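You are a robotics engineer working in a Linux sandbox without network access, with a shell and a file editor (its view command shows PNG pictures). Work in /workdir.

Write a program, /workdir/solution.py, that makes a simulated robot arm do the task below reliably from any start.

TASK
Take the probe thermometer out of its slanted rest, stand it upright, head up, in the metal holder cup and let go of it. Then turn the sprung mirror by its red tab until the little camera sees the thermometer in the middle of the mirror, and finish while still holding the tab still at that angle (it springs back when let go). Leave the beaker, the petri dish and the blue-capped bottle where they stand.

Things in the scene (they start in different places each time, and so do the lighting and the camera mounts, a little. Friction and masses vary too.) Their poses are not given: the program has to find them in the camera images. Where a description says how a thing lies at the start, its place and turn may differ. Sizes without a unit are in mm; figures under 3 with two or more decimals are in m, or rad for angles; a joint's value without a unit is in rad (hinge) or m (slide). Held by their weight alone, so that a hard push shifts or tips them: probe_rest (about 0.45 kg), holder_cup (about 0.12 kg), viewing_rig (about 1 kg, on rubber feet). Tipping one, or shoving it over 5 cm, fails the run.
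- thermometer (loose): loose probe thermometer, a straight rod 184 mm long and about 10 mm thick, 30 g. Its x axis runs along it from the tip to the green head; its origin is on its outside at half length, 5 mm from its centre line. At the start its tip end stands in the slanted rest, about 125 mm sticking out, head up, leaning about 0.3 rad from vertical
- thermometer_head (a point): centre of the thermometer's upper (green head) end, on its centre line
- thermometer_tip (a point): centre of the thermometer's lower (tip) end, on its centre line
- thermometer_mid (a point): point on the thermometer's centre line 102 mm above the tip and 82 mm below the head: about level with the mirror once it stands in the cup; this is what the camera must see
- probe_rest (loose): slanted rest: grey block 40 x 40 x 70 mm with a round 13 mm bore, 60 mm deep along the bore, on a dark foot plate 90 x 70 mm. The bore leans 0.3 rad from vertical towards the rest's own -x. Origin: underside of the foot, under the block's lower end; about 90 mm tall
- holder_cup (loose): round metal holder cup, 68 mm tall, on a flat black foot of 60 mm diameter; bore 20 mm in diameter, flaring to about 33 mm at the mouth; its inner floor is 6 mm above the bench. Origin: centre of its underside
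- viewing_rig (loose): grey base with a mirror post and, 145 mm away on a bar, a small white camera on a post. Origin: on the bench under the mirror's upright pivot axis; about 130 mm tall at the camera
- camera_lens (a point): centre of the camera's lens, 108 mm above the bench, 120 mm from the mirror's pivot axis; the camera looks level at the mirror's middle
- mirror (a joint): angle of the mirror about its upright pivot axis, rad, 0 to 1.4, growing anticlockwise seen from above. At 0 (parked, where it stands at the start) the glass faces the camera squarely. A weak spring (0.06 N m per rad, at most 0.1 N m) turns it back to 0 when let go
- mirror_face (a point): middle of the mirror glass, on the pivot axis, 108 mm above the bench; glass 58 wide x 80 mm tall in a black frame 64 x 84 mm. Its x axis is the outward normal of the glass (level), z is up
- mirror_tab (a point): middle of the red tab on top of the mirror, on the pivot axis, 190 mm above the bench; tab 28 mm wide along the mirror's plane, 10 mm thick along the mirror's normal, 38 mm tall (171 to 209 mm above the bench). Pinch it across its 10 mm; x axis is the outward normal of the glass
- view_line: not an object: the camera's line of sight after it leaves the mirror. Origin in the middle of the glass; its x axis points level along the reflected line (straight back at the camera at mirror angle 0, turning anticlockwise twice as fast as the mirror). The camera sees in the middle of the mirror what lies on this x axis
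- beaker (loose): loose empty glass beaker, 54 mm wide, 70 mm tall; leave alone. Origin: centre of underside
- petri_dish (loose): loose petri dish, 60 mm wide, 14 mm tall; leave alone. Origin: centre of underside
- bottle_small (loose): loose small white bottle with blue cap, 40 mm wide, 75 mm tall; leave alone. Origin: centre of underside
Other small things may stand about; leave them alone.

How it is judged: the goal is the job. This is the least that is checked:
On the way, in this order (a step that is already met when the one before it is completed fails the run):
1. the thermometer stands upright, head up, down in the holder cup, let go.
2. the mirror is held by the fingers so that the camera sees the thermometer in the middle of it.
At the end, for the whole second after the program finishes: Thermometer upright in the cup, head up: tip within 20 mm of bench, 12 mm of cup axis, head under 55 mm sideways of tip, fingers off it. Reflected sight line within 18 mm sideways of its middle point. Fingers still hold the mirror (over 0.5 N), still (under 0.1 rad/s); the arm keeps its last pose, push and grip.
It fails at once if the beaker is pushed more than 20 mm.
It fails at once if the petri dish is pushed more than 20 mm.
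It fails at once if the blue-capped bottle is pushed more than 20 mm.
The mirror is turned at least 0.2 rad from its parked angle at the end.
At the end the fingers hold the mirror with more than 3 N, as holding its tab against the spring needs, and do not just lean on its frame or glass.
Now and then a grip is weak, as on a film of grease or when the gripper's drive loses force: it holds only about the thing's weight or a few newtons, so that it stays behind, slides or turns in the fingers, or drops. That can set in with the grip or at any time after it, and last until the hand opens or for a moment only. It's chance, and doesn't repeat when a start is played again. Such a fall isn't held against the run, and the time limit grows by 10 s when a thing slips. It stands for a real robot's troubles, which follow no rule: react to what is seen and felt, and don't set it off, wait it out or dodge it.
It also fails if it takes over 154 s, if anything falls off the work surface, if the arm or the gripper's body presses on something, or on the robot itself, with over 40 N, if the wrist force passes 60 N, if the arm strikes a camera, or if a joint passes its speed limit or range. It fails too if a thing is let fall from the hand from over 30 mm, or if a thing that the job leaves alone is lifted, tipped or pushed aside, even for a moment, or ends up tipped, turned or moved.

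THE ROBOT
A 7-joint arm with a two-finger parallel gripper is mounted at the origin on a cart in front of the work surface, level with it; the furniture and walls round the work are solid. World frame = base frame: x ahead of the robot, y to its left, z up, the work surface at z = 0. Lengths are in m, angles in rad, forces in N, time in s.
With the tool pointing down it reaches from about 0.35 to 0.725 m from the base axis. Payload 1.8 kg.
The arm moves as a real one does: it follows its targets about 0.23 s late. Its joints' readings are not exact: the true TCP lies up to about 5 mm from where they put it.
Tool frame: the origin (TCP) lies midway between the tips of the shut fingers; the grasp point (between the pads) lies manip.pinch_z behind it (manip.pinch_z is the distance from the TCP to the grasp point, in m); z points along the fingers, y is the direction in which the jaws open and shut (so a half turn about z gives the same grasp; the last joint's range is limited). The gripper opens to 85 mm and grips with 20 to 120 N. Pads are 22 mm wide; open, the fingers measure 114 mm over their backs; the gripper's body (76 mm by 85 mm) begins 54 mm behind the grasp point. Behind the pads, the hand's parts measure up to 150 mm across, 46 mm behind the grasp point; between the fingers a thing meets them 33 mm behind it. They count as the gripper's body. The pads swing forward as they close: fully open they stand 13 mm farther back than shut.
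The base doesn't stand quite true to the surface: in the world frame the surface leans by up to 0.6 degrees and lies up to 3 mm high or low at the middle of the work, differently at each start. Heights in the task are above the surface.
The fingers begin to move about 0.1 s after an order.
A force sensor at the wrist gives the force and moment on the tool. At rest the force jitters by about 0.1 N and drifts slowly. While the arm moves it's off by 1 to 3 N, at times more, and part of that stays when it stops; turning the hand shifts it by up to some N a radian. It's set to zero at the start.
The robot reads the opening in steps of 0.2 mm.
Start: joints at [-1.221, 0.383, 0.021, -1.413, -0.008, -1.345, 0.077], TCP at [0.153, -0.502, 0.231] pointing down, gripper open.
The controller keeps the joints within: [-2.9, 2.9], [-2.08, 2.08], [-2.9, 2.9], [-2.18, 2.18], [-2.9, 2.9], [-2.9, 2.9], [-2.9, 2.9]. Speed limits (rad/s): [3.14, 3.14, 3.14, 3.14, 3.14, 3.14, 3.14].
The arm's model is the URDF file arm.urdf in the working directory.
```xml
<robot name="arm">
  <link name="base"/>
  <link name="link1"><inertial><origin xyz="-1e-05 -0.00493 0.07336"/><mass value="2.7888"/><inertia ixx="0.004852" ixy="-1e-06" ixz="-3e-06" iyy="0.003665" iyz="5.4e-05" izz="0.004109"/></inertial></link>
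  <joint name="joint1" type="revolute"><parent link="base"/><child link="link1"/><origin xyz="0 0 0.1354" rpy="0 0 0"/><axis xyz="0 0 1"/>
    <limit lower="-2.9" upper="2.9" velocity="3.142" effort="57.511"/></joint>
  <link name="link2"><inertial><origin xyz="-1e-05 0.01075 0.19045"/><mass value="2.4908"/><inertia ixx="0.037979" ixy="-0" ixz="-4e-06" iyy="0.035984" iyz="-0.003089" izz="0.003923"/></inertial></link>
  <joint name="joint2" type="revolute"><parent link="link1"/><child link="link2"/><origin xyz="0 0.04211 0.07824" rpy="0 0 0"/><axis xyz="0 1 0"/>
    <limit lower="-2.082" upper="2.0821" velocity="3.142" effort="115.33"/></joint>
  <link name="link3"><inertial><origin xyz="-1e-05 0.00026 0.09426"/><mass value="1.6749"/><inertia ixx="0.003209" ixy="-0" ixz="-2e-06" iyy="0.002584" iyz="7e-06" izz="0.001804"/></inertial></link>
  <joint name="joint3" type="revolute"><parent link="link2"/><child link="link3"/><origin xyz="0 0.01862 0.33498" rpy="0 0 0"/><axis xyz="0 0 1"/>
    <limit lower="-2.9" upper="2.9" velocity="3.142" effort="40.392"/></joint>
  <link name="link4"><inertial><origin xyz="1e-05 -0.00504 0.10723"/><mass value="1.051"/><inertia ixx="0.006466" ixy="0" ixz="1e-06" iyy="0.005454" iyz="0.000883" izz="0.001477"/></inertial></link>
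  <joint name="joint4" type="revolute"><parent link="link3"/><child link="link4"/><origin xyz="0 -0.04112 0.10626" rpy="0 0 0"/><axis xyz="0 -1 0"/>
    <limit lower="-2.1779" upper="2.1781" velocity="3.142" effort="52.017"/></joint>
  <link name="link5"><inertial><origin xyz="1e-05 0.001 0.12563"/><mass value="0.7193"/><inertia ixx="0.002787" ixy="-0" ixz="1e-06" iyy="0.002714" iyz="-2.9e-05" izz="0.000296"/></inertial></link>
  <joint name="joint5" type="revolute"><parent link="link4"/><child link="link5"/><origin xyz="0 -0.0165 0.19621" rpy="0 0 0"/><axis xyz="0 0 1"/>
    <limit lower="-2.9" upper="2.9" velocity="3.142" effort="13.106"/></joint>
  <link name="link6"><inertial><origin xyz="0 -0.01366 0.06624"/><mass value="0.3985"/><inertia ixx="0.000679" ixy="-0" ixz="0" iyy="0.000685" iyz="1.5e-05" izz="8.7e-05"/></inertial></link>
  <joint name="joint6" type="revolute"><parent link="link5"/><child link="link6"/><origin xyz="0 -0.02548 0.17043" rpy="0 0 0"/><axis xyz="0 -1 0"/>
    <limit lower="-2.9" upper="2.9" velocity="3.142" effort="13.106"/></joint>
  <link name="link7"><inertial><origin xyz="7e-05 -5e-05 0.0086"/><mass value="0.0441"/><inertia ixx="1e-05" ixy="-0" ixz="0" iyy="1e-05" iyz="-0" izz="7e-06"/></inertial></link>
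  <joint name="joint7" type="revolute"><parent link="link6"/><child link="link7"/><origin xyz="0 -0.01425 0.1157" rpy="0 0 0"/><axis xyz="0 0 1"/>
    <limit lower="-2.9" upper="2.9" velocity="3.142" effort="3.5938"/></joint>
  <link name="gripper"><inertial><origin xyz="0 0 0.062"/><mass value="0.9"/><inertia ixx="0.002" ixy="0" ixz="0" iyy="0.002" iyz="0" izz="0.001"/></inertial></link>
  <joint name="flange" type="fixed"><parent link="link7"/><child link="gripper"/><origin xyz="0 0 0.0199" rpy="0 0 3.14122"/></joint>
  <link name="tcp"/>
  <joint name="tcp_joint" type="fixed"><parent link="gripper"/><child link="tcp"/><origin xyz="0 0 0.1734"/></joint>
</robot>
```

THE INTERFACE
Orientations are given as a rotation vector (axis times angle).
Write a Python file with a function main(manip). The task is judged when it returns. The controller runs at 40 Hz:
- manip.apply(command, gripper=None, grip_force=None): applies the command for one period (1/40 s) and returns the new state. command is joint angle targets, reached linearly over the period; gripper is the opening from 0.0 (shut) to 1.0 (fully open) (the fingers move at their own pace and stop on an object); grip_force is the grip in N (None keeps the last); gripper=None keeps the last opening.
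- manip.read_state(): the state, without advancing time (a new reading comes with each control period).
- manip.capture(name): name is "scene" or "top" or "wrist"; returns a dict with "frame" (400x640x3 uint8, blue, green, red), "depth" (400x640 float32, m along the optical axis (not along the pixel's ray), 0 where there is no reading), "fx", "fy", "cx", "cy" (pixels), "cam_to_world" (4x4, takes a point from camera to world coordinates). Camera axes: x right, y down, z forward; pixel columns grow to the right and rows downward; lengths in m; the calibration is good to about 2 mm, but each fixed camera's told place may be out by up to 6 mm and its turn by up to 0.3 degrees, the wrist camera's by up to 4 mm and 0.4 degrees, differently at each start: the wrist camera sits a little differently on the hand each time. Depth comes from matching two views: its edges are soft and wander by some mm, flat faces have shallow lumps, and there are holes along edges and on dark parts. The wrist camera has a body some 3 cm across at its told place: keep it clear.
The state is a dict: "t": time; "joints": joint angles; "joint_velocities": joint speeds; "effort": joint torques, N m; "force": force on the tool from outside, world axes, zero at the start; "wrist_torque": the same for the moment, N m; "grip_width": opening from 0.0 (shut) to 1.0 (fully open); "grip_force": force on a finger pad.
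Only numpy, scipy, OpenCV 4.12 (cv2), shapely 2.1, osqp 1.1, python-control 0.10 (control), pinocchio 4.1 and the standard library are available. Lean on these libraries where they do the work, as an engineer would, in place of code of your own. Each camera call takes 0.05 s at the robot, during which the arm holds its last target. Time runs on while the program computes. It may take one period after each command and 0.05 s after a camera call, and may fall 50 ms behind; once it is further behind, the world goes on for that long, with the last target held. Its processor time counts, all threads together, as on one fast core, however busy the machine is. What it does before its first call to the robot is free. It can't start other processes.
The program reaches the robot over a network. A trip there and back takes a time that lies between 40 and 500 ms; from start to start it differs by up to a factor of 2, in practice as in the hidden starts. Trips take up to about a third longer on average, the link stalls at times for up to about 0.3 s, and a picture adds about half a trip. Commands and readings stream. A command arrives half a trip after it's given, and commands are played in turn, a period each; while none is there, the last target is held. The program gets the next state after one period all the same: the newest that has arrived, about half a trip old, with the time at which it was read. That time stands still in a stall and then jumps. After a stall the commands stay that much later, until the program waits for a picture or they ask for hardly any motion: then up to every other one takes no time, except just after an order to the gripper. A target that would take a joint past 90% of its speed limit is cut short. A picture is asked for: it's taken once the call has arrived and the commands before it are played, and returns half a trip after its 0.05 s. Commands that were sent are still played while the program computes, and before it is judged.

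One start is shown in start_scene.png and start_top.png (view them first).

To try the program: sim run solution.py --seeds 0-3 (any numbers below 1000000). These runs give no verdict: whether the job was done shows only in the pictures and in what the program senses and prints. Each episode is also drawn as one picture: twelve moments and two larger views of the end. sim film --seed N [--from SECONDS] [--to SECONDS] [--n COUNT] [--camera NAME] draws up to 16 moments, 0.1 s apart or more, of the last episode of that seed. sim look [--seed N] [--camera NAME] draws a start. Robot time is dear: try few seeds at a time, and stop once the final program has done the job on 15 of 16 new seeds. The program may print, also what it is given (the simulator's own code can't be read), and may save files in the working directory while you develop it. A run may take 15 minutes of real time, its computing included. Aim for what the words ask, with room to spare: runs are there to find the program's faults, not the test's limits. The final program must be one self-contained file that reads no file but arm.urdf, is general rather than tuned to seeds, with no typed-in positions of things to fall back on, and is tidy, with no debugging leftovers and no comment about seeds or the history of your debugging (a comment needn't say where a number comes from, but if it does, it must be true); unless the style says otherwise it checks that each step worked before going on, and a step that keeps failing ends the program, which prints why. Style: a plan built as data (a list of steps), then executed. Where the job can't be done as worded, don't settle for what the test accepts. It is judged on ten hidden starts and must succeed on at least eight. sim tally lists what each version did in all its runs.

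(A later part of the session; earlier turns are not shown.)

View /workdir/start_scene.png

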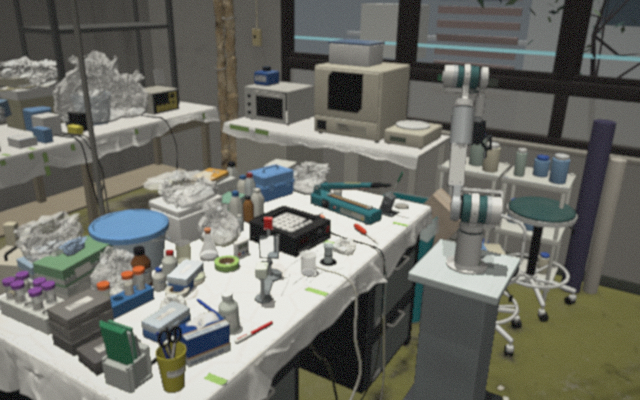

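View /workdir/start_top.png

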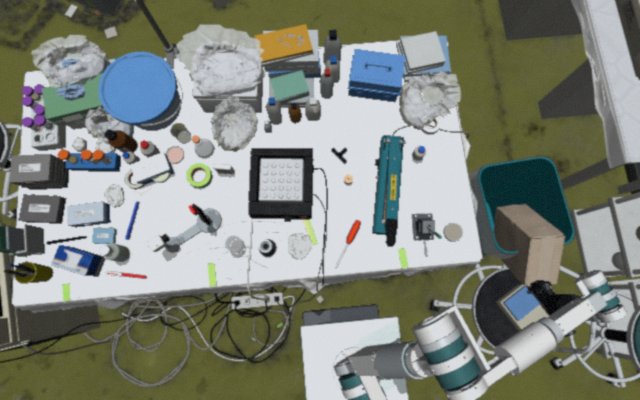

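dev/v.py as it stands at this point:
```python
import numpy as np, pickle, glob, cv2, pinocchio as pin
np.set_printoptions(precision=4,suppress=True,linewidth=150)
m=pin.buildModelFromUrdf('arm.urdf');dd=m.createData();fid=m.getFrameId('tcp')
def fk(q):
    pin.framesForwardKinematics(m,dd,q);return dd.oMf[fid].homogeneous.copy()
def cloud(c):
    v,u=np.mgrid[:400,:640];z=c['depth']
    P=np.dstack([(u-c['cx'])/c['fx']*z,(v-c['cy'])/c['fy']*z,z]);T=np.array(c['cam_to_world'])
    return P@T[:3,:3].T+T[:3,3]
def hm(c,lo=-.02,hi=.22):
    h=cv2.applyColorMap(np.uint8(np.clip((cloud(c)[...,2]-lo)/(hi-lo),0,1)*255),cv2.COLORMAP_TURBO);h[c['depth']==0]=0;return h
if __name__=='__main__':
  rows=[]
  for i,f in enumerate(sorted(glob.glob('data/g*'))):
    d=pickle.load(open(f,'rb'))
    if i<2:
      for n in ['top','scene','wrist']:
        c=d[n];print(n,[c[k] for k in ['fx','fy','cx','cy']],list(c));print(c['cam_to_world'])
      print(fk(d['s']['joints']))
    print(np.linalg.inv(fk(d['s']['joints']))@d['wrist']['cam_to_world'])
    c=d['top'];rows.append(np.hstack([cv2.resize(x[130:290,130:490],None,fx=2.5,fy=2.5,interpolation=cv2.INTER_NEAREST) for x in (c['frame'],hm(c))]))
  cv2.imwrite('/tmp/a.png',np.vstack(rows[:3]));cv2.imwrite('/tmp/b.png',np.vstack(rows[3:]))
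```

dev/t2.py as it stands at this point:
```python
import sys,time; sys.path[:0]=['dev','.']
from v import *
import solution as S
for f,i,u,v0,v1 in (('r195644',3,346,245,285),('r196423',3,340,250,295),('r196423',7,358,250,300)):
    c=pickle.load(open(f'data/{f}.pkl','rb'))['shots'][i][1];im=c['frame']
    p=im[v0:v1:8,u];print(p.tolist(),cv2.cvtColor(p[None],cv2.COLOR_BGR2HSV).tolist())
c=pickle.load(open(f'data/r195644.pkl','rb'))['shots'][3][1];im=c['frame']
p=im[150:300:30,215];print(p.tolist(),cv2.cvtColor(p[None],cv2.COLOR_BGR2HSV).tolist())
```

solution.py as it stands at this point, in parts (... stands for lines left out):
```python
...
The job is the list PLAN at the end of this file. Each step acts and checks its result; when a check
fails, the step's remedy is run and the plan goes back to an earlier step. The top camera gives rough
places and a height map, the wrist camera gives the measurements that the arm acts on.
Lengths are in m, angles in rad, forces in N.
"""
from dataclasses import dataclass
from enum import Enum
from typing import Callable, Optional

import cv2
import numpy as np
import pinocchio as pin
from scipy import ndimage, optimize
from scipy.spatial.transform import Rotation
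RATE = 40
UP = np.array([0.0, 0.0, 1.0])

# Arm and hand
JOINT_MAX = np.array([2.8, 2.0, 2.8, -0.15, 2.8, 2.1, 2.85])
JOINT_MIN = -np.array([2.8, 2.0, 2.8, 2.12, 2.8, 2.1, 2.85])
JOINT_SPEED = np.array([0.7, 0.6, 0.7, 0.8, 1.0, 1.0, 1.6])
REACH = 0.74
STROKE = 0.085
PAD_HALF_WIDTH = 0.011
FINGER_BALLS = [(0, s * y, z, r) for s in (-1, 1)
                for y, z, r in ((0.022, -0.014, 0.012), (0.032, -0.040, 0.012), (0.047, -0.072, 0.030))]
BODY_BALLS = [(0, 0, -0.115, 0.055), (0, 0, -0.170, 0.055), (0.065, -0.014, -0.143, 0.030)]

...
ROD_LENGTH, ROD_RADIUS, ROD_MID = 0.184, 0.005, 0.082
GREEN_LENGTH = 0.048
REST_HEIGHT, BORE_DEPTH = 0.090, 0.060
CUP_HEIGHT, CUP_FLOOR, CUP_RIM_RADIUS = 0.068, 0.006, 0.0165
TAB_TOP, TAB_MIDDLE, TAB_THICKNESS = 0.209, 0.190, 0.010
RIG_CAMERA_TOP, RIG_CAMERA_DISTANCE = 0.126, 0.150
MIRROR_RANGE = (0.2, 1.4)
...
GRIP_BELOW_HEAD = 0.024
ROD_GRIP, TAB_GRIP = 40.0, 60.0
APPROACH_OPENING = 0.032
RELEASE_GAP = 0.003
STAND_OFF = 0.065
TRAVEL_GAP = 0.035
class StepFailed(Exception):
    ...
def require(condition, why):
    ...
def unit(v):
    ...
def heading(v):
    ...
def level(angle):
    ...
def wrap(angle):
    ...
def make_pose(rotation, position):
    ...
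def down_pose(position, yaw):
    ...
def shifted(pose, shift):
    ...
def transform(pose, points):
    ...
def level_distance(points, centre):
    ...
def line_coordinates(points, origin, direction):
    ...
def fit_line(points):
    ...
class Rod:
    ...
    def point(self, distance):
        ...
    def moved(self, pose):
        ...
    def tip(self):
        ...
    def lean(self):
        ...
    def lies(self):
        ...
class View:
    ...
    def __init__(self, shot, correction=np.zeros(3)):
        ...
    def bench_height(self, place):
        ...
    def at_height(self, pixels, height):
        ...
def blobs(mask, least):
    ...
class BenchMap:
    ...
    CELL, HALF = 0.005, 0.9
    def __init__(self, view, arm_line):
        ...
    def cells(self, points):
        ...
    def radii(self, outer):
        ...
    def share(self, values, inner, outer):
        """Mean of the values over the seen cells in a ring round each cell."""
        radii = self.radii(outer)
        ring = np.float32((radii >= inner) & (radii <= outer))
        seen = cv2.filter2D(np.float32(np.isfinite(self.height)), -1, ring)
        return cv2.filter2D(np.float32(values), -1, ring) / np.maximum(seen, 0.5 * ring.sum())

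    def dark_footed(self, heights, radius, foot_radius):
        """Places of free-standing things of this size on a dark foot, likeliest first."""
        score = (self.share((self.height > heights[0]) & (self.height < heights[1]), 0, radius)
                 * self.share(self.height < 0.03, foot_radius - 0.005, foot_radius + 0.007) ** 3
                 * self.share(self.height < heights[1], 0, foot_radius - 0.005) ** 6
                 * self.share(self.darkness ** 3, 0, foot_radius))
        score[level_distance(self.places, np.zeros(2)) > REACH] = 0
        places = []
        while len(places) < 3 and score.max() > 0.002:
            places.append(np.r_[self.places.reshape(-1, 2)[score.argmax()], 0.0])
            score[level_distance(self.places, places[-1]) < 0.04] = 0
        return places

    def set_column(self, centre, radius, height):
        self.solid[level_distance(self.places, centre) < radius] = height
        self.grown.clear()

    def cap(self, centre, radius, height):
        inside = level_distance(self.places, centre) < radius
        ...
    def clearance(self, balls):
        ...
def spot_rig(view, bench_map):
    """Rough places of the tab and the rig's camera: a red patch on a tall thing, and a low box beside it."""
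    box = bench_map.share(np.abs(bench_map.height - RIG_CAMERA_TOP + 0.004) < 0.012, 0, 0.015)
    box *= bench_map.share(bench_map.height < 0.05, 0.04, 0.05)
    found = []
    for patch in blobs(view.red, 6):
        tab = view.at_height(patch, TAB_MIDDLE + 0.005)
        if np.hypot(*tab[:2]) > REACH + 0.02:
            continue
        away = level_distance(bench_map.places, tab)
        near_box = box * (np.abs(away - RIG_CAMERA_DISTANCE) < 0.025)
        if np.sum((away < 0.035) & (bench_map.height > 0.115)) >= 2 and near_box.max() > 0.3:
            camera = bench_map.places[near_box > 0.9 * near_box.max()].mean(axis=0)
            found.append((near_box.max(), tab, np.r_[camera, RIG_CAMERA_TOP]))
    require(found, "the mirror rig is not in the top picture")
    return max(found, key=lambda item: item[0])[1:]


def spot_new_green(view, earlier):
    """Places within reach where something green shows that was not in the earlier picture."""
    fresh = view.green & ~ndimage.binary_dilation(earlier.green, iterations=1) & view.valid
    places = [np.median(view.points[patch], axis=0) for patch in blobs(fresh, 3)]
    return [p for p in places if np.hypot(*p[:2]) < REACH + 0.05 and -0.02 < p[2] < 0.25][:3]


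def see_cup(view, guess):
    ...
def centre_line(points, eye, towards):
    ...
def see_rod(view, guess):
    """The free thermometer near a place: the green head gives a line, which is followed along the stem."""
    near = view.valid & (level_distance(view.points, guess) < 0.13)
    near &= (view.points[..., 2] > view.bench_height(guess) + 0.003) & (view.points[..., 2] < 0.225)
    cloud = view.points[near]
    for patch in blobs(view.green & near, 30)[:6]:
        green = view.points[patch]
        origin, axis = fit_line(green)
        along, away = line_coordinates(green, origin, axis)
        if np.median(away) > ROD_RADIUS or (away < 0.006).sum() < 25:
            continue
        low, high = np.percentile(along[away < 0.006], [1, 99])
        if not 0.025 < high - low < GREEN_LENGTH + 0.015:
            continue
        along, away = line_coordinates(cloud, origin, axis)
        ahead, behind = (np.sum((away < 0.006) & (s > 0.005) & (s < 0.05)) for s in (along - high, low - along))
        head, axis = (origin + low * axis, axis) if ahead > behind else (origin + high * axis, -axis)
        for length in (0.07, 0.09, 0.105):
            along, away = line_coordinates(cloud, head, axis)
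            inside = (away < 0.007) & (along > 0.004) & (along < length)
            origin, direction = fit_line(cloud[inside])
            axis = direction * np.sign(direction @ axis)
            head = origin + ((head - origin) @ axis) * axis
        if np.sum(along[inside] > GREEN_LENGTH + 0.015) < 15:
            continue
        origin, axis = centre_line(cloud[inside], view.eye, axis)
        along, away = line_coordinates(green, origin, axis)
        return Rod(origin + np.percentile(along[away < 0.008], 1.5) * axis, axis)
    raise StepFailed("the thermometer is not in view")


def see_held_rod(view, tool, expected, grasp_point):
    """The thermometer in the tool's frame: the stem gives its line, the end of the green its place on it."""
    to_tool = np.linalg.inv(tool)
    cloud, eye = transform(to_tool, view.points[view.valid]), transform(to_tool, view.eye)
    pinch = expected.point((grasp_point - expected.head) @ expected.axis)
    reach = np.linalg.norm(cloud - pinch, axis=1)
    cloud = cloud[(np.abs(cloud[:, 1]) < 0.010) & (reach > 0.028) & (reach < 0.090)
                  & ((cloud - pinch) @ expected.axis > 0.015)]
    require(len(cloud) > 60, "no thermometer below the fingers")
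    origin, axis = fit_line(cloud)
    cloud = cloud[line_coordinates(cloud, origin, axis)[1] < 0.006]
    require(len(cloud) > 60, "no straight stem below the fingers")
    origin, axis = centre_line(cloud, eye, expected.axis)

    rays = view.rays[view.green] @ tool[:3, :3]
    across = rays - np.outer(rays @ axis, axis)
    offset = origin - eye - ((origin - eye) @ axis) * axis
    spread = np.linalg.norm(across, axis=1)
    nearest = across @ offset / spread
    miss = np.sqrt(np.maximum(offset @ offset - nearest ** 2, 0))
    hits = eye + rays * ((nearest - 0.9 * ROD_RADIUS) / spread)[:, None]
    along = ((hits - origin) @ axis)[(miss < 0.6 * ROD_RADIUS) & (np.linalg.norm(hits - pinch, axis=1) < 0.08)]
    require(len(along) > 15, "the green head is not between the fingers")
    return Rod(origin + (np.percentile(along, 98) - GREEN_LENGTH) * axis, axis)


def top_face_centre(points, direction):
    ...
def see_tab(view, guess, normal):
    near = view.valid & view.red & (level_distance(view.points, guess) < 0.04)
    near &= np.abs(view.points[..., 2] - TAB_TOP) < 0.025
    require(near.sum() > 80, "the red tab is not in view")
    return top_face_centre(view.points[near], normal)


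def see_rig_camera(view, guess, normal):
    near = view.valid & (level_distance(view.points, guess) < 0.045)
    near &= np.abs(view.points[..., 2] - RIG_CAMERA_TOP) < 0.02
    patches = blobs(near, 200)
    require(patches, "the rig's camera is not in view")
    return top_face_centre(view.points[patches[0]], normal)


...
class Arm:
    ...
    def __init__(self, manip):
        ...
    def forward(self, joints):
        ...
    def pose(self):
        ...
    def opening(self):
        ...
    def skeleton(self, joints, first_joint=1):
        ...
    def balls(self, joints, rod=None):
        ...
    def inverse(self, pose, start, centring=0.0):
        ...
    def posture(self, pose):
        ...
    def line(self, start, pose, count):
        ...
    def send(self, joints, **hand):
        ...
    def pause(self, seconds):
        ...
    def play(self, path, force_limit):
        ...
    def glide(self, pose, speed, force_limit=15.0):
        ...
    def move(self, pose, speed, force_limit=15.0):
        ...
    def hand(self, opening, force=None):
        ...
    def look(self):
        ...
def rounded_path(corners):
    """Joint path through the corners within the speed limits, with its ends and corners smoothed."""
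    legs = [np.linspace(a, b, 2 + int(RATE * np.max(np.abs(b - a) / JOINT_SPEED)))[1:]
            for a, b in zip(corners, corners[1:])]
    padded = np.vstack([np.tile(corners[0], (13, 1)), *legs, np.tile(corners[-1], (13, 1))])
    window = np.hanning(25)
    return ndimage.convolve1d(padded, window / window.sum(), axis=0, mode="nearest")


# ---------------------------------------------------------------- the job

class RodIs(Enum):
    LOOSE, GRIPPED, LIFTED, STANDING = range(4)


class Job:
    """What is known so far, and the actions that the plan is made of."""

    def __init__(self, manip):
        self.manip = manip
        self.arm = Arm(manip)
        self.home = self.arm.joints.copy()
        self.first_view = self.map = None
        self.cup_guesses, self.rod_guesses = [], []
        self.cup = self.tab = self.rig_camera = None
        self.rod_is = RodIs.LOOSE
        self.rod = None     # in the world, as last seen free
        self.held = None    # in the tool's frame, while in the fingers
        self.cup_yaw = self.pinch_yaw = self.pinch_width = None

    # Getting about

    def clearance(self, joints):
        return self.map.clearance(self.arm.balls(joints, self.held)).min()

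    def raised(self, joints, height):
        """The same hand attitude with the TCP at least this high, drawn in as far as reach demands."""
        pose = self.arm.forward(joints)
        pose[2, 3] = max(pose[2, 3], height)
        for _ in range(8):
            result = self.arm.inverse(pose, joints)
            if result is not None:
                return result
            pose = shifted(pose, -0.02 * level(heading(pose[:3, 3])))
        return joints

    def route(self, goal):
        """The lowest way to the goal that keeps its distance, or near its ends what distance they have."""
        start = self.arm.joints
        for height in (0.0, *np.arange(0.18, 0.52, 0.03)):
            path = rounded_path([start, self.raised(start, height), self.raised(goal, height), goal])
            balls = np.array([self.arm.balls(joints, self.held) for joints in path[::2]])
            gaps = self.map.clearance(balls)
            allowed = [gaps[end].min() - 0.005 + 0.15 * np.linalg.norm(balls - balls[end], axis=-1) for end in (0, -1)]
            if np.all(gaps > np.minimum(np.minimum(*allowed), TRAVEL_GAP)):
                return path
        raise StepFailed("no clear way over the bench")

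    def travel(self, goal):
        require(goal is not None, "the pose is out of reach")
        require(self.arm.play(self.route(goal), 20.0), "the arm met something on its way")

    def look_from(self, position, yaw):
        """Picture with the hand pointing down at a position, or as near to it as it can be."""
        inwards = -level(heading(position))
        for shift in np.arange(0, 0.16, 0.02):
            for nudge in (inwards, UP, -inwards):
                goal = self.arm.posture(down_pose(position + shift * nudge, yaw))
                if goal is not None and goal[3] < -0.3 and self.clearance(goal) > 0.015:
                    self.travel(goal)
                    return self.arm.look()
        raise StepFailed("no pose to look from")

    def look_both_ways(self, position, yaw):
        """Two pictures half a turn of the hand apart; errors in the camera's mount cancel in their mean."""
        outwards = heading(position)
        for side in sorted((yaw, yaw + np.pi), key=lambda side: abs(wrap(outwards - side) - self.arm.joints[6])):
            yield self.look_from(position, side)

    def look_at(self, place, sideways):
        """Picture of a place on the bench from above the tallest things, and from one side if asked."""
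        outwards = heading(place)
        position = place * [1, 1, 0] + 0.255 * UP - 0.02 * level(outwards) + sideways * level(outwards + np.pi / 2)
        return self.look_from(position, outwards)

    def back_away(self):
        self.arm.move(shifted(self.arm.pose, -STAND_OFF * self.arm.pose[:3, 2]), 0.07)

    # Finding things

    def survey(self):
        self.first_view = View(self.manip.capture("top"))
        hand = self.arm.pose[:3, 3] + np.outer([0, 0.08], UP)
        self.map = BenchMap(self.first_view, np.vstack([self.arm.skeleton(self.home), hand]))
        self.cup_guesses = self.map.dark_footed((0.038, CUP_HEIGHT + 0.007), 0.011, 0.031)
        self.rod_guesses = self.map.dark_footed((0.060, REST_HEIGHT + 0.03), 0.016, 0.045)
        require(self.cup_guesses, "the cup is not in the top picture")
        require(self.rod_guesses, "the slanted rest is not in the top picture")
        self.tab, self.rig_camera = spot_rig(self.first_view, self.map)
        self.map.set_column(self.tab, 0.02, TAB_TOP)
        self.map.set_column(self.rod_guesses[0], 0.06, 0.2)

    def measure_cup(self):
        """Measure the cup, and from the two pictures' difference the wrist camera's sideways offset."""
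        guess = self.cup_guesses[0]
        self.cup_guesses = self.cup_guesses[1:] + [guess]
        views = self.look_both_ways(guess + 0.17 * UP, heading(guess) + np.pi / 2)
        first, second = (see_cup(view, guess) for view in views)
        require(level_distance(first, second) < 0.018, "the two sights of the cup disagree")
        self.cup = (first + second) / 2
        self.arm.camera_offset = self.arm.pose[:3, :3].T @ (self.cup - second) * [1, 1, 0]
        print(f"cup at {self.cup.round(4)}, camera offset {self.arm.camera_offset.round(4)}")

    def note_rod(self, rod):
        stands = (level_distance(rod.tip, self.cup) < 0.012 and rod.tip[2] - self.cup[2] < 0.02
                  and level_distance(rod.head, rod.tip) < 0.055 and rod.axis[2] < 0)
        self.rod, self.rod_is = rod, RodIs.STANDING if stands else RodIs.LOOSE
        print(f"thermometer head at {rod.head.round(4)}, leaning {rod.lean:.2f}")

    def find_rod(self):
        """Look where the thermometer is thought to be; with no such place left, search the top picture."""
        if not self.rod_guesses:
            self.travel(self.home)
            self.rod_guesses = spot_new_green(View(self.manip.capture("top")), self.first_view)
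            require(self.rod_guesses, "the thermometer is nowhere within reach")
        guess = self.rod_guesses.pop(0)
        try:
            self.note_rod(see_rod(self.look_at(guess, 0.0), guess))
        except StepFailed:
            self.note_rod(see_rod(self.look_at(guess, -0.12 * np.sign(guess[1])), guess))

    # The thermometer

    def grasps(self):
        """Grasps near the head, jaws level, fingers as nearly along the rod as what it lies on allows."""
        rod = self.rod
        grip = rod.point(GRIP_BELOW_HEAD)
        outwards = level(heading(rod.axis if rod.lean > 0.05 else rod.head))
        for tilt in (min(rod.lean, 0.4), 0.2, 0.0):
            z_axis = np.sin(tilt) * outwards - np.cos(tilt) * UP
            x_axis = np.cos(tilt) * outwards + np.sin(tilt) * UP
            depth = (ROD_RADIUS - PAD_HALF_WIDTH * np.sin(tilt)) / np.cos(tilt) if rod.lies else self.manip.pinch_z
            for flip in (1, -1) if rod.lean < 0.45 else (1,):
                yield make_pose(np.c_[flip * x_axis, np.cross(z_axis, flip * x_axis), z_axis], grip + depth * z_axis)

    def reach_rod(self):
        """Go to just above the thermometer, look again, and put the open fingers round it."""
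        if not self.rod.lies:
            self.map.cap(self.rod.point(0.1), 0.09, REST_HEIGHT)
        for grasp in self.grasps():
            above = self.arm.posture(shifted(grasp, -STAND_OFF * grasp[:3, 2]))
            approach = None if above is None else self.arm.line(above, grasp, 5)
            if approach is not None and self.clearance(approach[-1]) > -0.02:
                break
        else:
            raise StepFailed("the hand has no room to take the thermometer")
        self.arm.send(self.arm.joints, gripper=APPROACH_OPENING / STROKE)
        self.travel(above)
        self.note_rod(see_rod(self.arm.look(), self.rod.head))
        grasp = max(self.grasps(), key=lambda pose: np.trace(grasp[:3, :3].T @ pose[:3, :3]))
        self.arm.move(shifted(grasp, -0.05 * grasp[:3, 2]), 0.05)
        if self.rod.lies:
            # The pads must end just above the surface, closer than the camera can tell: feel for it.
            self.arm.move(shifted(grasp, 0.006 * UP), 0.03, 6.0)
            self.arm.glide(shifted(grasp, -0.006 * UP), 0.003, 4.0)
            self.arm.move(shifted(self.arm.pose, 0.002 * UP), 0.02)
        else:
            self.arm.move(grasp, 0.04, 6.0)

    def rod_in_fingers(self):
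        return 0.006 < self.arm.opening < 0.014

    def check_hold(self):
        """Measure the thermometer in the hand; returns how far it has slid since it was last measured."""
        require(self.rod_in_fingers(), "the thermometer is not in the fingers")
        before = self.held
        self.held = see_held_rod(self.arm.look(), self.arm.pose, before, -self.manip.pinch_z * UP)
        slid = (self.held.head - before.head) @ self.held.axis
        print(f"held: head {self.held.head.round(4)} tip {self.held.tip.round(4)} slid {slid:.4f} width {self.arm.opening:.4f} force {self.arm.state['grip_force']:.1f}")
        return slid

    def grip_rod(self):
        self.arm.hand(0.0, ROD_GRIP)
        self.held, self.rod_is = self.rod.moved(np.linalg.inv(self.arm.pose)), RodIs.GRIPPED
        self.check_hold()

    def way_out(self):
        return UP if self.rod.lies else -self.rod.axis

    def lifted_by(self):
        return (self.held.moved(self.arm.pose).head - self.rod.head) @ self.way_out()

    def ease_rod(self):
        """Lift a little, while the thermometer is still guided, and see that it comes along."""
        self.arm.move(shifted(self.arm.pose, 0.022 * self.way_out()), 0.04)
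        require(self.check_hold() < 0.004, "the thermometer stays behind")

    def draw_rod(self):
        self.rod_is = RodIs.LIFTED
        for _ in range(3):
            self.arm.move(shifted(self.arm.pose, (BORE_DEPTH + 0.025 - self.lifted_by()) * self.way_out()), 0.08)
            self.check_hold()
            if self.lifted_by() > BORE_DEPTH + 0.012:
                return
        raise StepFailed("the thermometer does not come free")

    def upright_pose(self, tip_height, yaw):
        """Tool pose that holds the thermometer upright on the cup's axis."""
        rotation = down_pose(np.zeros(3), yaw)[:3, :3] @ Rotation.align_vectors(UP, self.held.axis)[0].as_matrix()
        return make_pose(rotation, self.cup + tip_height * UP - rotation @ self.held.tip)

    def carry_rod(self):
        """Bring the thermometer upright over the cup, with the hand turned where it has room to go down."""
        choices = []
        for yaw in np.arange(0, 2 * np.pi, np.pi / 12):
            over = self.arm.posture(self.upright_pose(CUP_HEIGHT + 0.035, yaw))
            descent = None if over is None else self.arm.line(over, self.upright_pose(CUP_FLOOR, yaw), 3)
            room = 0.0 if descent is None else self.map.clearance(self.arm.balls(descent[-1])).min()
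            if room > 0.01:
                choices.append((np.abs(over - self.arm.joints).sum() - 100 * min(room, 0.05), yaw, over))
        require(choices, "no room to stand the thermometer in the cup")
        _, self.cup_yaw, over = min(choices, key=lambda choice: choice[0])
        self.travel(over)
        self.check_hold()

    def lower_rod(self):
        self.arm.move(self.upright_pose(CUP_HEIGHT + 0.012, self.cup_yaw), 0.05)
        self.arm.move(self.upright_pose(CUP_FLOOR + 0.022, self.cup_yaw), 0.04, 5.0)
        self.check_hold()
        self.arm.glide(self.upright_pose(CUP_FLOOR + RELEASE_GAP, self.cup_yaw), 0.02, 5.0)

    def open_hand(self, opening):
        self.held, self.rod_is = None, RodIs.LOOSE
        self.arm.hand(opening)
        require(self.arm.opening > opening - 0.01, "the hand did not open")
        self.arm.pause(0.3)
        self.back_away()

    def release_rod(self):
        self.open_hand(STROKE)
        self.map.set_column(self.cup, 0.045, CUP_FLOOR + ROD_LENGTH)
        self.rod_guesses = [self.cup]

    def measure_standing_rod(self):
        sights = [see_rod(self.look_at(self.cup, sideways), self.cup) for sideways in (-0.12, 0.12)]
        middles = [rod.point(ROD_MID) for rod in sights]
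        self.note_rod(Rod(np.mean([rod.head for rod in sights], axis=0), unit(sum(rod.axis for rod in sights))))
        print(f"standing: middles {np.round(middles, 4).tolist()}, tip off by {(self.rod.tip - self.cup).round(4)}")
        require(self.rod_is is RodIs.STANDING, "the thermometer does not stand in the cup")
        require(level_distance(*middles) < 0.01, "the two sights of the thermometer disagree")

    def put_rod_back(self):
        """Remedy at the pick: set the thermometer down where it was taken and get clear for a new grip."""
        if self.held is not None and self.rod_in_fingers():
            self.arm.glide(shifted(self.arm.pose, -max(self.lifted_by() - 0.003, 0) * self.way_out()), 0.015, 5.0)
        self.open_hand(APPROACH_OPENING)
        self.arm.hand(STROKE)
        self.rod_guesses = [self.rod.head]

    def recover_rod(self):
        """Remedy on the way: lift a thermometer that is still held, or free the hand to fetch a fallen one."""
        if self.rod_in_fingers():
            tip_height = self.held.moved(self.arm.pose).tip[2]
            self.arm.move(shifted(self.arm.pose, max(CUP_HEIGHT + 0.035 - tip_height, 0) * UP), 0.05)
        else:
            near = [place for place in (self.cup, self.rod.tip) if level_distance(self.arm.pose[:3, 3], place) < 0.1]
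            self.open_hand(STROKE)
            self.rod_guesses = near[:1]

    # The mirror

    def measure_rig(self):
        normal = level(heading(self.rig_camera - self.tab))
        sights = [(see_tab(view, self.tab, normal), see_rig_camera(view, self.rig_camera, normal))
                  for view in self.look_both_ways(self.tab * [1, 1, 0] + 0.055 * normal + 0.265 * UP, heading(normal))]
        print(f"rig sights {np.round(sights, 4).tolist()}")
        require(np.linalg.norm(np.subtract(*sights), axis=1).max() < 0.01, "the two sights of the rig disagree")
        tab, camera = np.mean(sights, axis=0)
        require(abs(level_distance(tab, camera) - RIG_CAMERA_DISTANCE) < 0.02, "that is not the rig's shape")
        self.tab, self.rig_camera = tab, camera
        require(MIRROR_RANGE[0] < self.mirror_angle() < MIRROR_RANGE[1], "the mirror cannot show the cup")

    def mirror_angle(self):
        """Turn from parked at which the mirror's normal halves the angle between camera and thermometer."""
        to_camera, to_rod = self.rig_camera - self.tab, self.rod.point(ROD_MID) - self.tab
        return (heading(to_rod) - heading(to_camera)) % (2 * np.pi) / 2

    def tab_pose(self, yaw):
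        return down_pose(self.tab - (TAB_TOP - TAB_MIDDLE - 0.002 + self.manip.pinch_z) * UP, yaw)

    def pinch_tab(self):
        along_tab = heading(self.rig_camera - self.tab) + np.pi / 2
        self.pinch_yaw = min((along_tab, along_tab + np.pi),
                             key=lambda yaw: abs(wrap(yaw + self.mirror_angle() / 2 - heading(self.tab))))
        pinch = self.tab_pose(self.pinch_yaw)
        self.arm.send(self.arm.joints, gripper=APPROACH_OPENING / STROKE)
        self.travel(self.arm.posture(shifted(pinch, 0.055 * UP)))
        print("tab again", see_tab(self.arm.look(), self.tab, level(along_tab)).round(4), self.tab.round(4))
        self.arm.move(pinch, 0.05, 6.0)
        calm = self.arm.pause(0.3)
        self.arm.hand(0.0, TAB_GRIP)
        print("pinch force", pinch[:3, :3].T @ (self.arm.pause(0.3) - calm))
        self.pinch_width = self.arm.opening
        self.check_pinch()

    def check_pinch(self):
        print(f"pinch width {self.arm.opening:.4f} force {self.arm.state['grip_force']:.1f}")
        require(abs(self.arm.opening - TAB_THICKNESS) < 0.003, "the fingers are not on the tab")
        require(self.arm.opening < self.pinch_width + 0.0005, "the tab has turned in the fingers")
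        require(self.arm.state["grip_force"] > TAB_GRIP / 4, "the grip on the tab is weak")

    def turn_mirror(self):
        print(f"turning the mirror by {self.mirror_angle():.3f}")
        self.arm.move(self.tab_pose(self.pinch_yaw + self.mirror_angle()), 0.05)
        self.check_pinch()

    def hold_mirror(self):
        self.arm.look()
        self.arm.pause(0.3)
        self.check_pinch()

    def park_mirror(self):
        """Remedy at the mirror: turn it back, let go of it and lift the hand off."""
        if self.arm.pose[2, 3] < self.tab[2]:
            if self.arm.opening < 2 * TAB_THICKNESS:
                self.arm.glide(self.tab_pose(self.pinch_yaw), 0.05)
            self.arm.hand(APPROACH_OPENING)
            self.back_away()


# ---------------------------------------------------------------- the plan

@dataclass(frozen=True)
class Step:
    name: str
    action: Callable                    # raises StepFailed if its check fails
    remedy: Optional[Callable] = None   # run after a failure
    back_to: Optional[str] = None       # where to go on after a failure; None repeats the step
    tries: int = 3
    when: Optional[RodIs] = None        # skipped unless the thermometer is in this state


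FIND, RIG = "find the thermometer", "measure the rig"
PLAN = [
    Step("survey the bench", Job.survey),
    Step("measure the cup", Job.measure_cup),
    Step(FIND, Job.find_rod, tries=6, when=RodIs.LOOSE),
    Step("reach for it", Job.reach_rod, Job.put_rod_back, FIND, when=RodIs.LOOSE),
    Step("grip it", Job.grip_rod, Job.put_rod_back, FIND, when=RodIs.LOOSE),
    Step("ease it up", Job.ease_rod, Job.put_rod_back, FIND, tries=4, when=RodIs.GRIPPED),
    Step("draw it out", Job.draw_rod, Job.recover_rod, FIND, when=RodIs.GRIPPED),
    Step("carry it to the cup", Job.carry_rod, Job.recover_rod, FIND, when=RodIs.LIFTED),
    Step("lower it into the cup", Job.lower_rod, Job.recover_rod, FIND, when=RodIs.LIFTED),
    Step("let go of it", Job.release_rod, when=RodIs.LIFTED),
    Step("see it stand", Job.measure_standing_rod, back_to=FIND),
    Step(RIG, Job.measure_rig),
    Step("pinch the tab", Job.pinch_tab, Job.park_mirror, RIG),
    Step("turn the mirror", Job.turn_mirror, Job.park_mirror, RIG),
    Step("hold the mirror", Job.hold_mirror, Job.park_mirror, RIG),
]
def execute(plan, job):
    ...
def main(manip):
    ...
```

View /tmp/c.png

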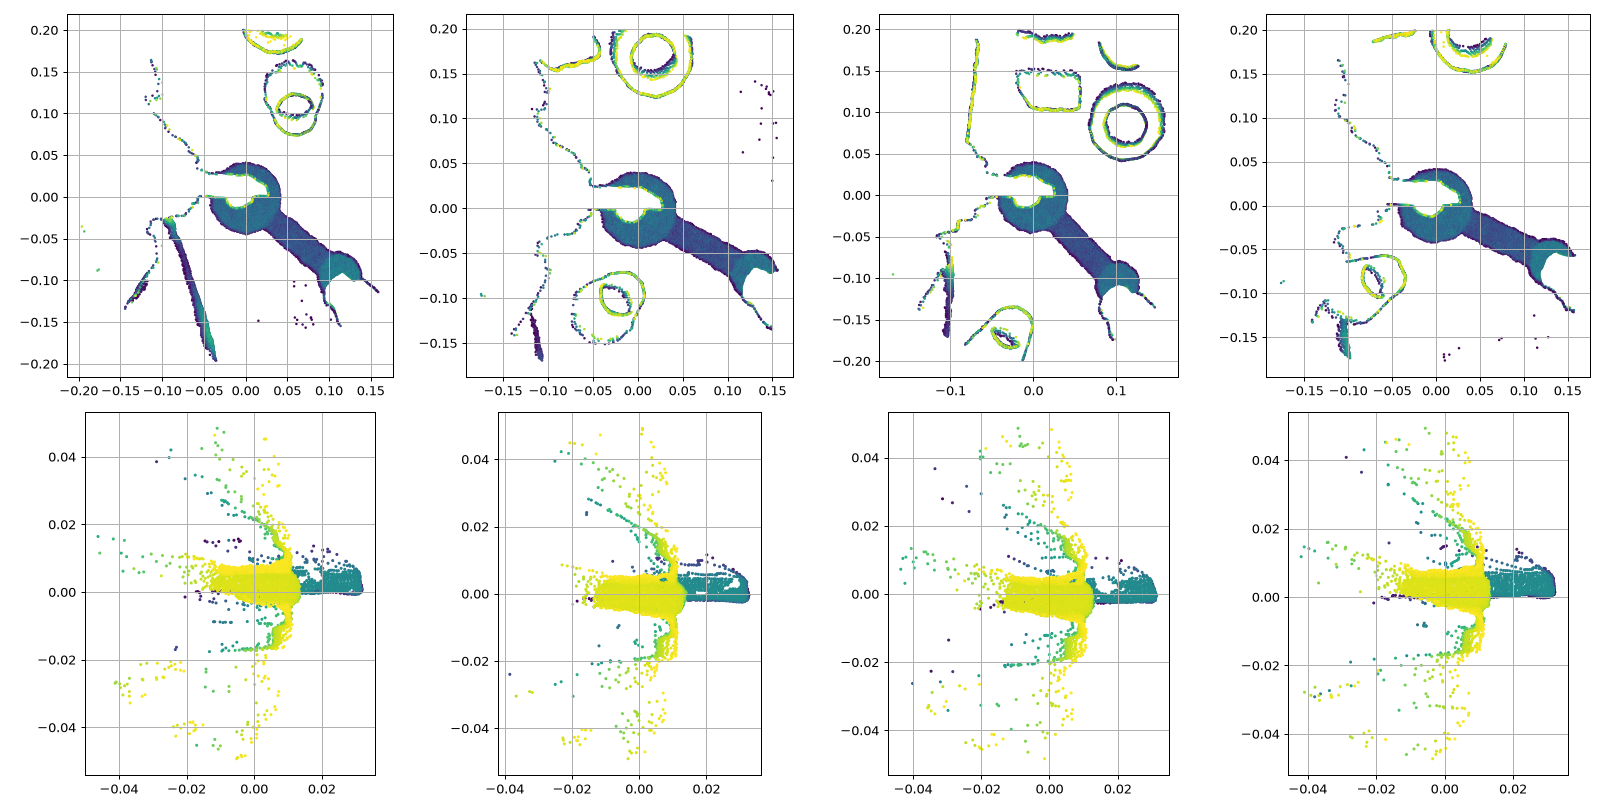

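```bash
cd /workdir; cat > dev/ed.py <<'E'
s=open('/workdir/solution.py').read()
def rep(a,b):
    global s
    assert s.count(a)==1,a
    s=s.replace(a,b)
def between(a,b,new):
    global s
    i=s.index(a);j=s.index(b,i);s=s[:i]+new+s[j:]
def save(): open('/workdir/solution.py','w').write(s)
E
python3 - <<'E'
exec(open('dev/ed.py').read())
between("    def dark_footed","    def set_column",'''    def posts(self, heights, radius, foot_radius):
        """Places of free-standing things of this size, likeliest first; a dark foot counts for them."""
        score = (self.share((self.height > heights[0]) & (self.height < heights[1]), 0, radius)
                 * self.share(self.height < 0.038, foot_radius - 0.005, foot_radius + 0.007) ** 3
                 * self.share(self.height < heights[1], 0, foot_radius - 0.005) ** 6
                 * (self.share(self.darkness ** 3, 0, foot_radius) + 0.04))
        away = level_distance(self.places, np.zeros(2))
        score[(away < REACH[0]) | (away > REACH[1])] = 0
        places = []
        while len(places) < 5 and score.max() > 0.002:
            places.append(np.r_[self.places.reshape(-1, 2)[score.argmax()], 0.0])
            score[level_distance(self.places, places[-1]) < 0.05] = 0
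        return places

    def refresh(self, view, centre):
        """Take the heights round a place from a wrist picture, leaving out the hand and its blurred edge."""
        hand = view.valid & (np.linalg.norm(view.points - view.eye, axis=-1) < 0.19)
        keep = view.valid & ~ndimage.binary_dilation(hand, iterations=8) & (level_distance(view.points, centre) < 0.2)
        points = view.points[keep]
        points = points[np.argsort(points[:, 2])]
        self.solid[self.cells(points)] = points[:, 2]
        self.grown.clear()

''')
rep("REACH = 0.74","REACH = (0.30, 0.74)")
rep("> REACH + 0.02:","> REACH[1] + 0.02:");rep("< REACH + 0.05 and","< REACH[1] + 0.05 and")
between("        self.cup_guesses = self.map.dark","        require(self.cup_guesses",'''        self.rod_guesses = self.map.posts((0.060, REST_HEIGHT + 0.03), 0.016, 0.045)[:2]
        require(self.rod_guesses, "the slanted rest is not in the top picture")
        self.cup_guesses = [place for place in self.map.posts((0.038, CUP_HEIGHT + 0.007), 0.011, 0.031)
                            if level_distance(place, self.rod_guesses[0]) > 0.06]
''')
rep('''        require(self.rod_guesses, "the slanted rest is not in the top picture")
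        self.tab''','''        self.tab''')
rep('Step("measure the cup", Job.measure_cup)','Step("measure the cup", Job.measure_cup, tries=6)')
rep("    for patch in blobs(view.green & near, 30)[:6]:\n","    patches = blobs(view.green & near, 15)[:6]\n    for patch in patches + [first | second for first, second in combinations(patches[:3], 2)]:\n")
rep("from typing","from itertools import combinations\nfrom typing")
between("def see_held_rod","    rays = view.rays[view.green]",'''def see_held_rod(view, tool, expected, grasp_point):
    """The thermometer in the tool's frame: the stem gives its line, the end of the green its place on it."""
    to_tool = np.linalg.inv(tool)
    cloud, eye = transform(to_tool, view.points[view.valid]), transform(to_tool, view.eye)
    gripped_at = (grasp_point - expected.head) @ expected.axis
    pinch = expected.point(gripped_at)
    reach = np.linalg.norm(cloud - pinch, axis=1)
    cloud = cloud[(np.abs(cloud[:, 1]) < 0.010) & (reach > 0.028) & (reach < 0.090)]
    swings = Rotation.from_euler("y", np.linspace(-1.2, 1.2, 41)[:, None]).apply(expected.axis)
    stems = [cloud[(line_coordinates(cloud, pinch, axis)[1] < 0.009) & ((cloud - pinch) @ axis > 0)] for axis in swings]
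    stem = max(stems, key=len)
    require(len(stem) > 60, "no thermometer beyond the fingers")
    stem = cloud[line_coordinates(cloud, *fit_line(stem))[1] < 0.006]
    require(len(stem) > 60, "no straight stem beyond the fingers")
    origin, axis = centre_line(stem, eye, expected.axis)
    if gripped_at > GREEN_LENGTH - 0.012:   # the green is hidden behind the fingers
        return Rod(origin + ((pinch - origin) @ axis - gripped_at) * axis, axis)

''')
rep('''def see_rig_camera(''','''def see_rig_turn(view, pivot, normal):
    """Angle by which the rig's bar is off the direction in which it is expected."""
    offsets = view.points[view.valid] - [*pivot[:2], view.bench_height(pivot)]
    along, across = offsets @ normal, offsets @ np.cross(UP, normal)
    bar = (np.abs(offsets[:, 2] - 0.008) < 0.004) & (np.abs(across) < 0.025)
    bands = [across[bar & (np.abs(along - distance) < 0.01)] for distance in (0.058, 0.098)]
    require(min(map(len, bands)) > 50, "the rig's bar is not where it was")
    return (np.median(bands[1]) - np.median(bands[0])) / 0.04


def see_rig_camera(''')
between("        try:\n            self.note_rod(see_rod(self.look_at","    # The thermometer\n",'''        try:
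            self.note_rod(see_rod(self.look_at(guess, 0.0), guess))
        except StepFailed:
            self.note_rod(see_rod(self.look_at(guess, -0.12 * np.sign(guess[1])), guess))
        if self.rod.lies:
            # It has fallen: it may have knocked the cup, and the hand has to go down among other things.
            self.cup = see_cup(self.look_at(self.cup, 0.0), self.cup)
            self.map.refresh(self.look_at(self.rod.point(0.05), 0.0), self.rod.point(0.05))
        elif self.rod_is is RodIs.LOOSE:
            self.map.cap(self.rod.point(0.1), 0.09, REST_HEIGHT)

''')
between("    def grasps(self)","        self.arm.move(shifted(grasp, -0.05 *",'''    def grasp_pose(self, below_head, tilt, flip):
        """Jaws level, fingers tilted from straight down towards the tip; `flip` is -1 for the half turn."""
        rod = self.rod
        outwards = level(heading(rod.axis if rod.lean > 0.05 else rod.head))
        z_axis = np.sin(tilt) * outwards - np.cos(tilt) * UP
        x_axis = flip * (np.cos(tilt) * outwards + np.sin(tilt) * UP)
        depth = (ROD_RADIUS - PAD_HALF_WIDTH * np.sin(tilt)) / np.cos(tilt) if rod.lies else self.manip.pinch_z
        return make_pose(np.c_[x_axis, np.cross(z_axis, x_axis), z_axis], rod.point(below_head) + depth * z_axis)

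    def choose_grasp(self):
        """The first grasp that the arm can reach and the hand has room for, and the joints just above it."""
        if self.rod.lies:
            choices = product((GRIP_BELOW_HEAD, 0.045, 0.065, 0.085), (0.4, 0.2, 0.0), (1,))
        else:
            choices = product((GRIP_BELOW_HEAD,), (min(self.rod.lean, 0.45), 0.0), (1, -1))
        for choice in choices:
            grasp = self.grasp_pose(*choice)
            above = self.arm.posture(shifted(grasp, -STAND_OFF * grasp[:3, 2]))
            approach = None if above is None else self.arm.line(above, shifted(grasp, 0.008 * UP), 6)
            if approach is not None and min(map(self.clearance, approach)) > 0.002:
                return choice, above
        raise StepFailed("the hand has no room to take the thermometer")

    def reach_rod(self):
        """Go to just above the thermometer, look again, and put the open fingers round it."""
        choice, above = self.choose_grasp()
        self.arm.send(self.arm.joints, gripper=APPROACH_OPENING / STROKE)
        self.travel(above)
        first = self.rod
        self.note_rod(see_rod(self.arm.look(), first.head))
        require(np.linalg.norm(self.rod.head - first.head) < 0.015 and self.rod.axis @ first.axis > 0.97,
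                "the thermometer is not where it was first seen")
        grasp = self.grasp_pose(*choice)
''')
rep("import combinations","import combinations, product")
rep("-0.05 * grasp[:3, 2]), 0.05)","-0.05 * grasp[:3, 2]), 0.03, 5.0)")
rep("0.006 * UP), 0.03, 6.0)","0.006 * UP), 0.03, 5.0)")
rep("self.route(goal), 20.0)","self.route(goal), 12.0)")
rep('''RodIs.GRIPPED
        self.check_hold()''','''RodIs.GRIPPED
        require(self.rod_in_fingers(), "the fingers did not close on the thermometer")
        if not self.rod.lies:
            self.check_hold()''')
rep('''        require(self.check_hold() < 0.004, "the thermometer stays behind")''','''        require(self.check_hold() < 0.005, "the thermometer stays behind")''')
rep('''        self.arm.look()
        self.arm.pause(0.3)
''','''        turn = see_rig_turn(self.arm.look(), self.tab, level(heading(self.rig_camera - self.tab)))
        print(f"rig turn {turn:.3f}")
        require(abs(turn) < 0.06, "the rig has moved")
        self.arm.pause(0.3)
''')
save()
E
cat > dev/t3.py <<'E'
import sys,time; sys.path[:0]=['dev','.']
from v import *
import solution as S
class M:
    pinch_z=.0187
    def __init__(s,c,st): s.c=c;s.st=st
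    def read_state(s): return s.st
    def capture(s,n): return s.c
for f in sorted(glob.glob('data/[gr]*')):
    d=pickle.load(open(f,'rb'))
    j=S.Job(M(d['top'],d['s']) if 'top' in d else M(*d['shots'][0][1:3]));j.survey()
    print(f[5:12],np.array(j.cup_guesses)[:,:2].ravel(),'|',np.array(j.rod_guesses)[:,:2].ravel(),'|',j.tab[:2],j.rig_camera[:2])
for f,t,c in (('r200298',[.4779,.3941,0],[.3553,.495,0]),('r200468',[.5153,.4363,0],[.4264,.568,0]),('r200463',[.5757,.3785,0],[.4884,.5105,0]),('r200430',[.4913,.4256,0],[.4165,.5646,0])):
    d=pickle.load(open(f'data/{f}.pkl','rb'));t=np.array(t)
    print([round(S.see_rig_turn(S.View(d['shots'][i][1]),t,S.unit(c-t)),3) for i in (-1,-2,-3,-4)])
    for i in (5,6,7,8,9):
        n,c_,s,q=d['shots'][i];t0=time.time();r=S.see_held_rod(S.View(c_),fk(q),S.Rod(np.array([0,0,-.043]),S.UP),-.0187*S.UP);print('   ',r.head,r.tip,round(time.time()-t0,2))
d=pickle.load(open('data/r202815.pkl','rb'))
for i in (8,9,11,12):
    try: print(S.see_rod(S.View(d['shots'][i][1]),np.array([.39,.19,0])))
    except S.StepFailed as e: print(e)
E
OMP_NUM_THREADS=1 python3 dev/t3.py
```

```text
g0_1042 [ 0.415  0.19   0.53   0.46   0.455  0.38   0.435 -0.105] | [ 0.63  -0.29   0.505  0.115] | [0.5205 0.4253] [0.415  0.5486]
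g1_1045 [ 0.405  0.25   0.44   0.435  0.665 -0.155  0.55   0.455] | [ 0.465 -0.325  0.51   0.1  ] | [0.53   0.4165] [0.4308 0.5371]
g2_1044 [ 0.465  0.235  0.435  0.475  0.735  0.075  0.44  -0.11 ] | [ 0.515 -0.37   0.725  0.095] | [0.5849 0.3959] [0.5055 0.5282]
g3_1047 [ 0.385  0.285  0.67  -0.3    0.375  0.42   0.385  0.47   0.54   0.46 ] | [ 0.525 -0.36   0.535  0.27 ] | [0.5037 0.4073] [0.4386 0.5538]
g4_1077 [ 0.39   0.32   0.365  0.515  0.44  -0.11   0.66  -0.15   0.39  -0.175] | [ 0.57  -0.34   0.715  0.08 ] | [0.4881 0.4234] [0.402 0.559]
g5_1074 [ 0.35   0.23   0.39   0.49   0.375  0.44   0.435 -0.11 ] | [ 0.565 -0.305  0.53   0.285] | [0.5352 0.4077] [0.435  0.5279]
r195644 [ 0.415  0.19   0.53   0.46   0.455  0.38   0.435 -0.105] | [ 0.63  -0.29   0.505  0.115] | [0.5205 0.4253] [0.415  0.5486]
r196423 [ 0.465  0.235  0.435  0.475  0.735  0.075  0.44  -0.11 ] | [ 0.515 -0.37   0.725  0.095] | [0.5849 0.3959] [0.5055 0.5282]
r200298 [ 0.41   0.225  0.545  0.45   0.43   0.15   0.665 -0.15   0.73   0.07 ] | [ 0.49  -0.305  0.535  0.28 ] | [0.4819 0.3908] [0.3594 0.4888]
r200430 [ 0.45   0.275  0.43   0.385  0.67  -0.15   0.735  0.07   0.445 -0.11 ] | [ 0.6   -0.35   0.545  0.285] | [0.5017 0.4229] [0.425 0.564]
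r200463 [0.36  0.235 0.435 0.405 0.735 0.07  0.58  0.385 0.4   0.16 ] | [ 0.52 -0.38  0.53  0.27] | [0.5769 0.371 ] [0.49   0.5062]
r200468 [ 0.46   0.26   0.45   0.43   0.665 -0.155  0.44  -0.11 ] | [ 0.46  -0.31   0.515  0.105] | [0.519  0.4341] [0.4318 0.565 ]
r202442 [ 0.395  0.245  0.46   0.42   0.43   0.15   0.445 -0.105] | [ 0.495 -0.38   0.53   0.28 ] | [0.608  0.3666] [0.5213 0.4933]
r202563 [ 0.415  0.145  0.41   0.43   0.5    0.41   0.66  -0.145] | [ 0.44  -0.29   0.53   0.275] | [0.505  0.4217] [0.4056 0.5406]
r202585 [0.37  0.23  0.43  0.39  0.57  0.455 0.4   0.345 0.53  0.425] | [ 0.63  -0.305  0.535  0.285] | [0.5222 0.406 ] [0.405 0.515]
r202815 [0.385 0.245 0.44  0.405 0.395 0.375 0.715 0.07 ] | [ 0.59  -0.37   0.525  0.275] | [0.5538 0.4215] [0.455 0.54 ]
[np.float64(0.016), np.float64(0.004), np.float64(0.028), np.float64(0.025)]
    [ 0.0038  0.0026 -0.0475] [-0.0051 -0.0007  0.1363] 0.05
    [ 0.0034  0.0025 -0.0466] [-0.0076 -0.0004  0.137 ] 0.05
    [ 0.004   0.002  -0.0479] [-0.0057 -0.0003  0.1359] 0.04
    [ 0.0003  0.0017 -0.044 ] [-0.001  -0.0007  0.14  ] 0.05
    [-0.0007  0.0031 -0.0424] [ 0.0001 -0.0017  0.1415] 0.05
[np.float64(-0.008), np.float64(0.009), np.float64(0.004), np.float64(0.004)]
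    [ 0.0042 -0.0008 -0.0492] [-0.0058 -0.0013  0.1345] 0.05
    [-0.0023 -0.0025 -0.0427] [-0.0004  0.001   0.1413] 0.05
    [-0.0002  0.001  -0.0444] [-0.0004 -0.0025  0.1396] 0.05
    [-0.001  -0.0019 -0.0433] [ 0.0004 -0.0003  0.1407] 0.05
    [-0.0008 -0.0026 -0.0436] [-0.0001  0.0007  0.1403] 0.05
[np.float64(0.008), np.float64(0.002), np.float64(0.0), np.float64(-0.036)]
    [ 0.0027 -0.0018 -0.0487] [-0.0041 -0.0016  0.1351] 0.06
    [-0.0019 -0.0025 -0.0441] [ 0.0001 -0.0014  0.1399] 0.06
    [-0.0016 -0.0031 -0.0442] [0.0014 0.0002 0.1397] 0.06
    [-0.0011 -0.0023 -0.0447] [ 0.0008 -0.0011  0.1392] 0.06
    [-0.0004  0.0036 -0.0434] [-0.     -0.0066  0.1403] 0.06
[np.float64(-0.016), np.float64(0.043), np.float64(0.011), np.float64(-0.013)]
    [ 0.0039  0.0024 -0.0481] [-0.0052  0.0009  0.1357] 0.06
    [ 0.0021  0.0015 -0.0464] [-0.0042  0.0016  0.1375] 0.07
    [ 0.0017  0.0009 -0.046 ] [-0.003   0.0021  0.1379] 0.07
    [-0.001   0.004  -0.0423] [ 0.0004 -0.0013  0.1416] 0.06
    [-0.0001  0.0057 -0.0421] [-0.0004 -0.0031  0.1416] 0.07
the thermometer is not in view
Rod(head=array([0.3951, 0.1913, 0.0028]), axis=array([ 0.4353, -0.8663,  0.2451]))
Rod(head=array([0.3928, 0.1918, 0.003 ]), axis=array([ 0.475 , -0.8416,  0.2571]))
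Rod(head=array([0.3928, 0.1928, 0.0031]), axis=array([ 0.475 , -0.8598,  0.1875]))
```

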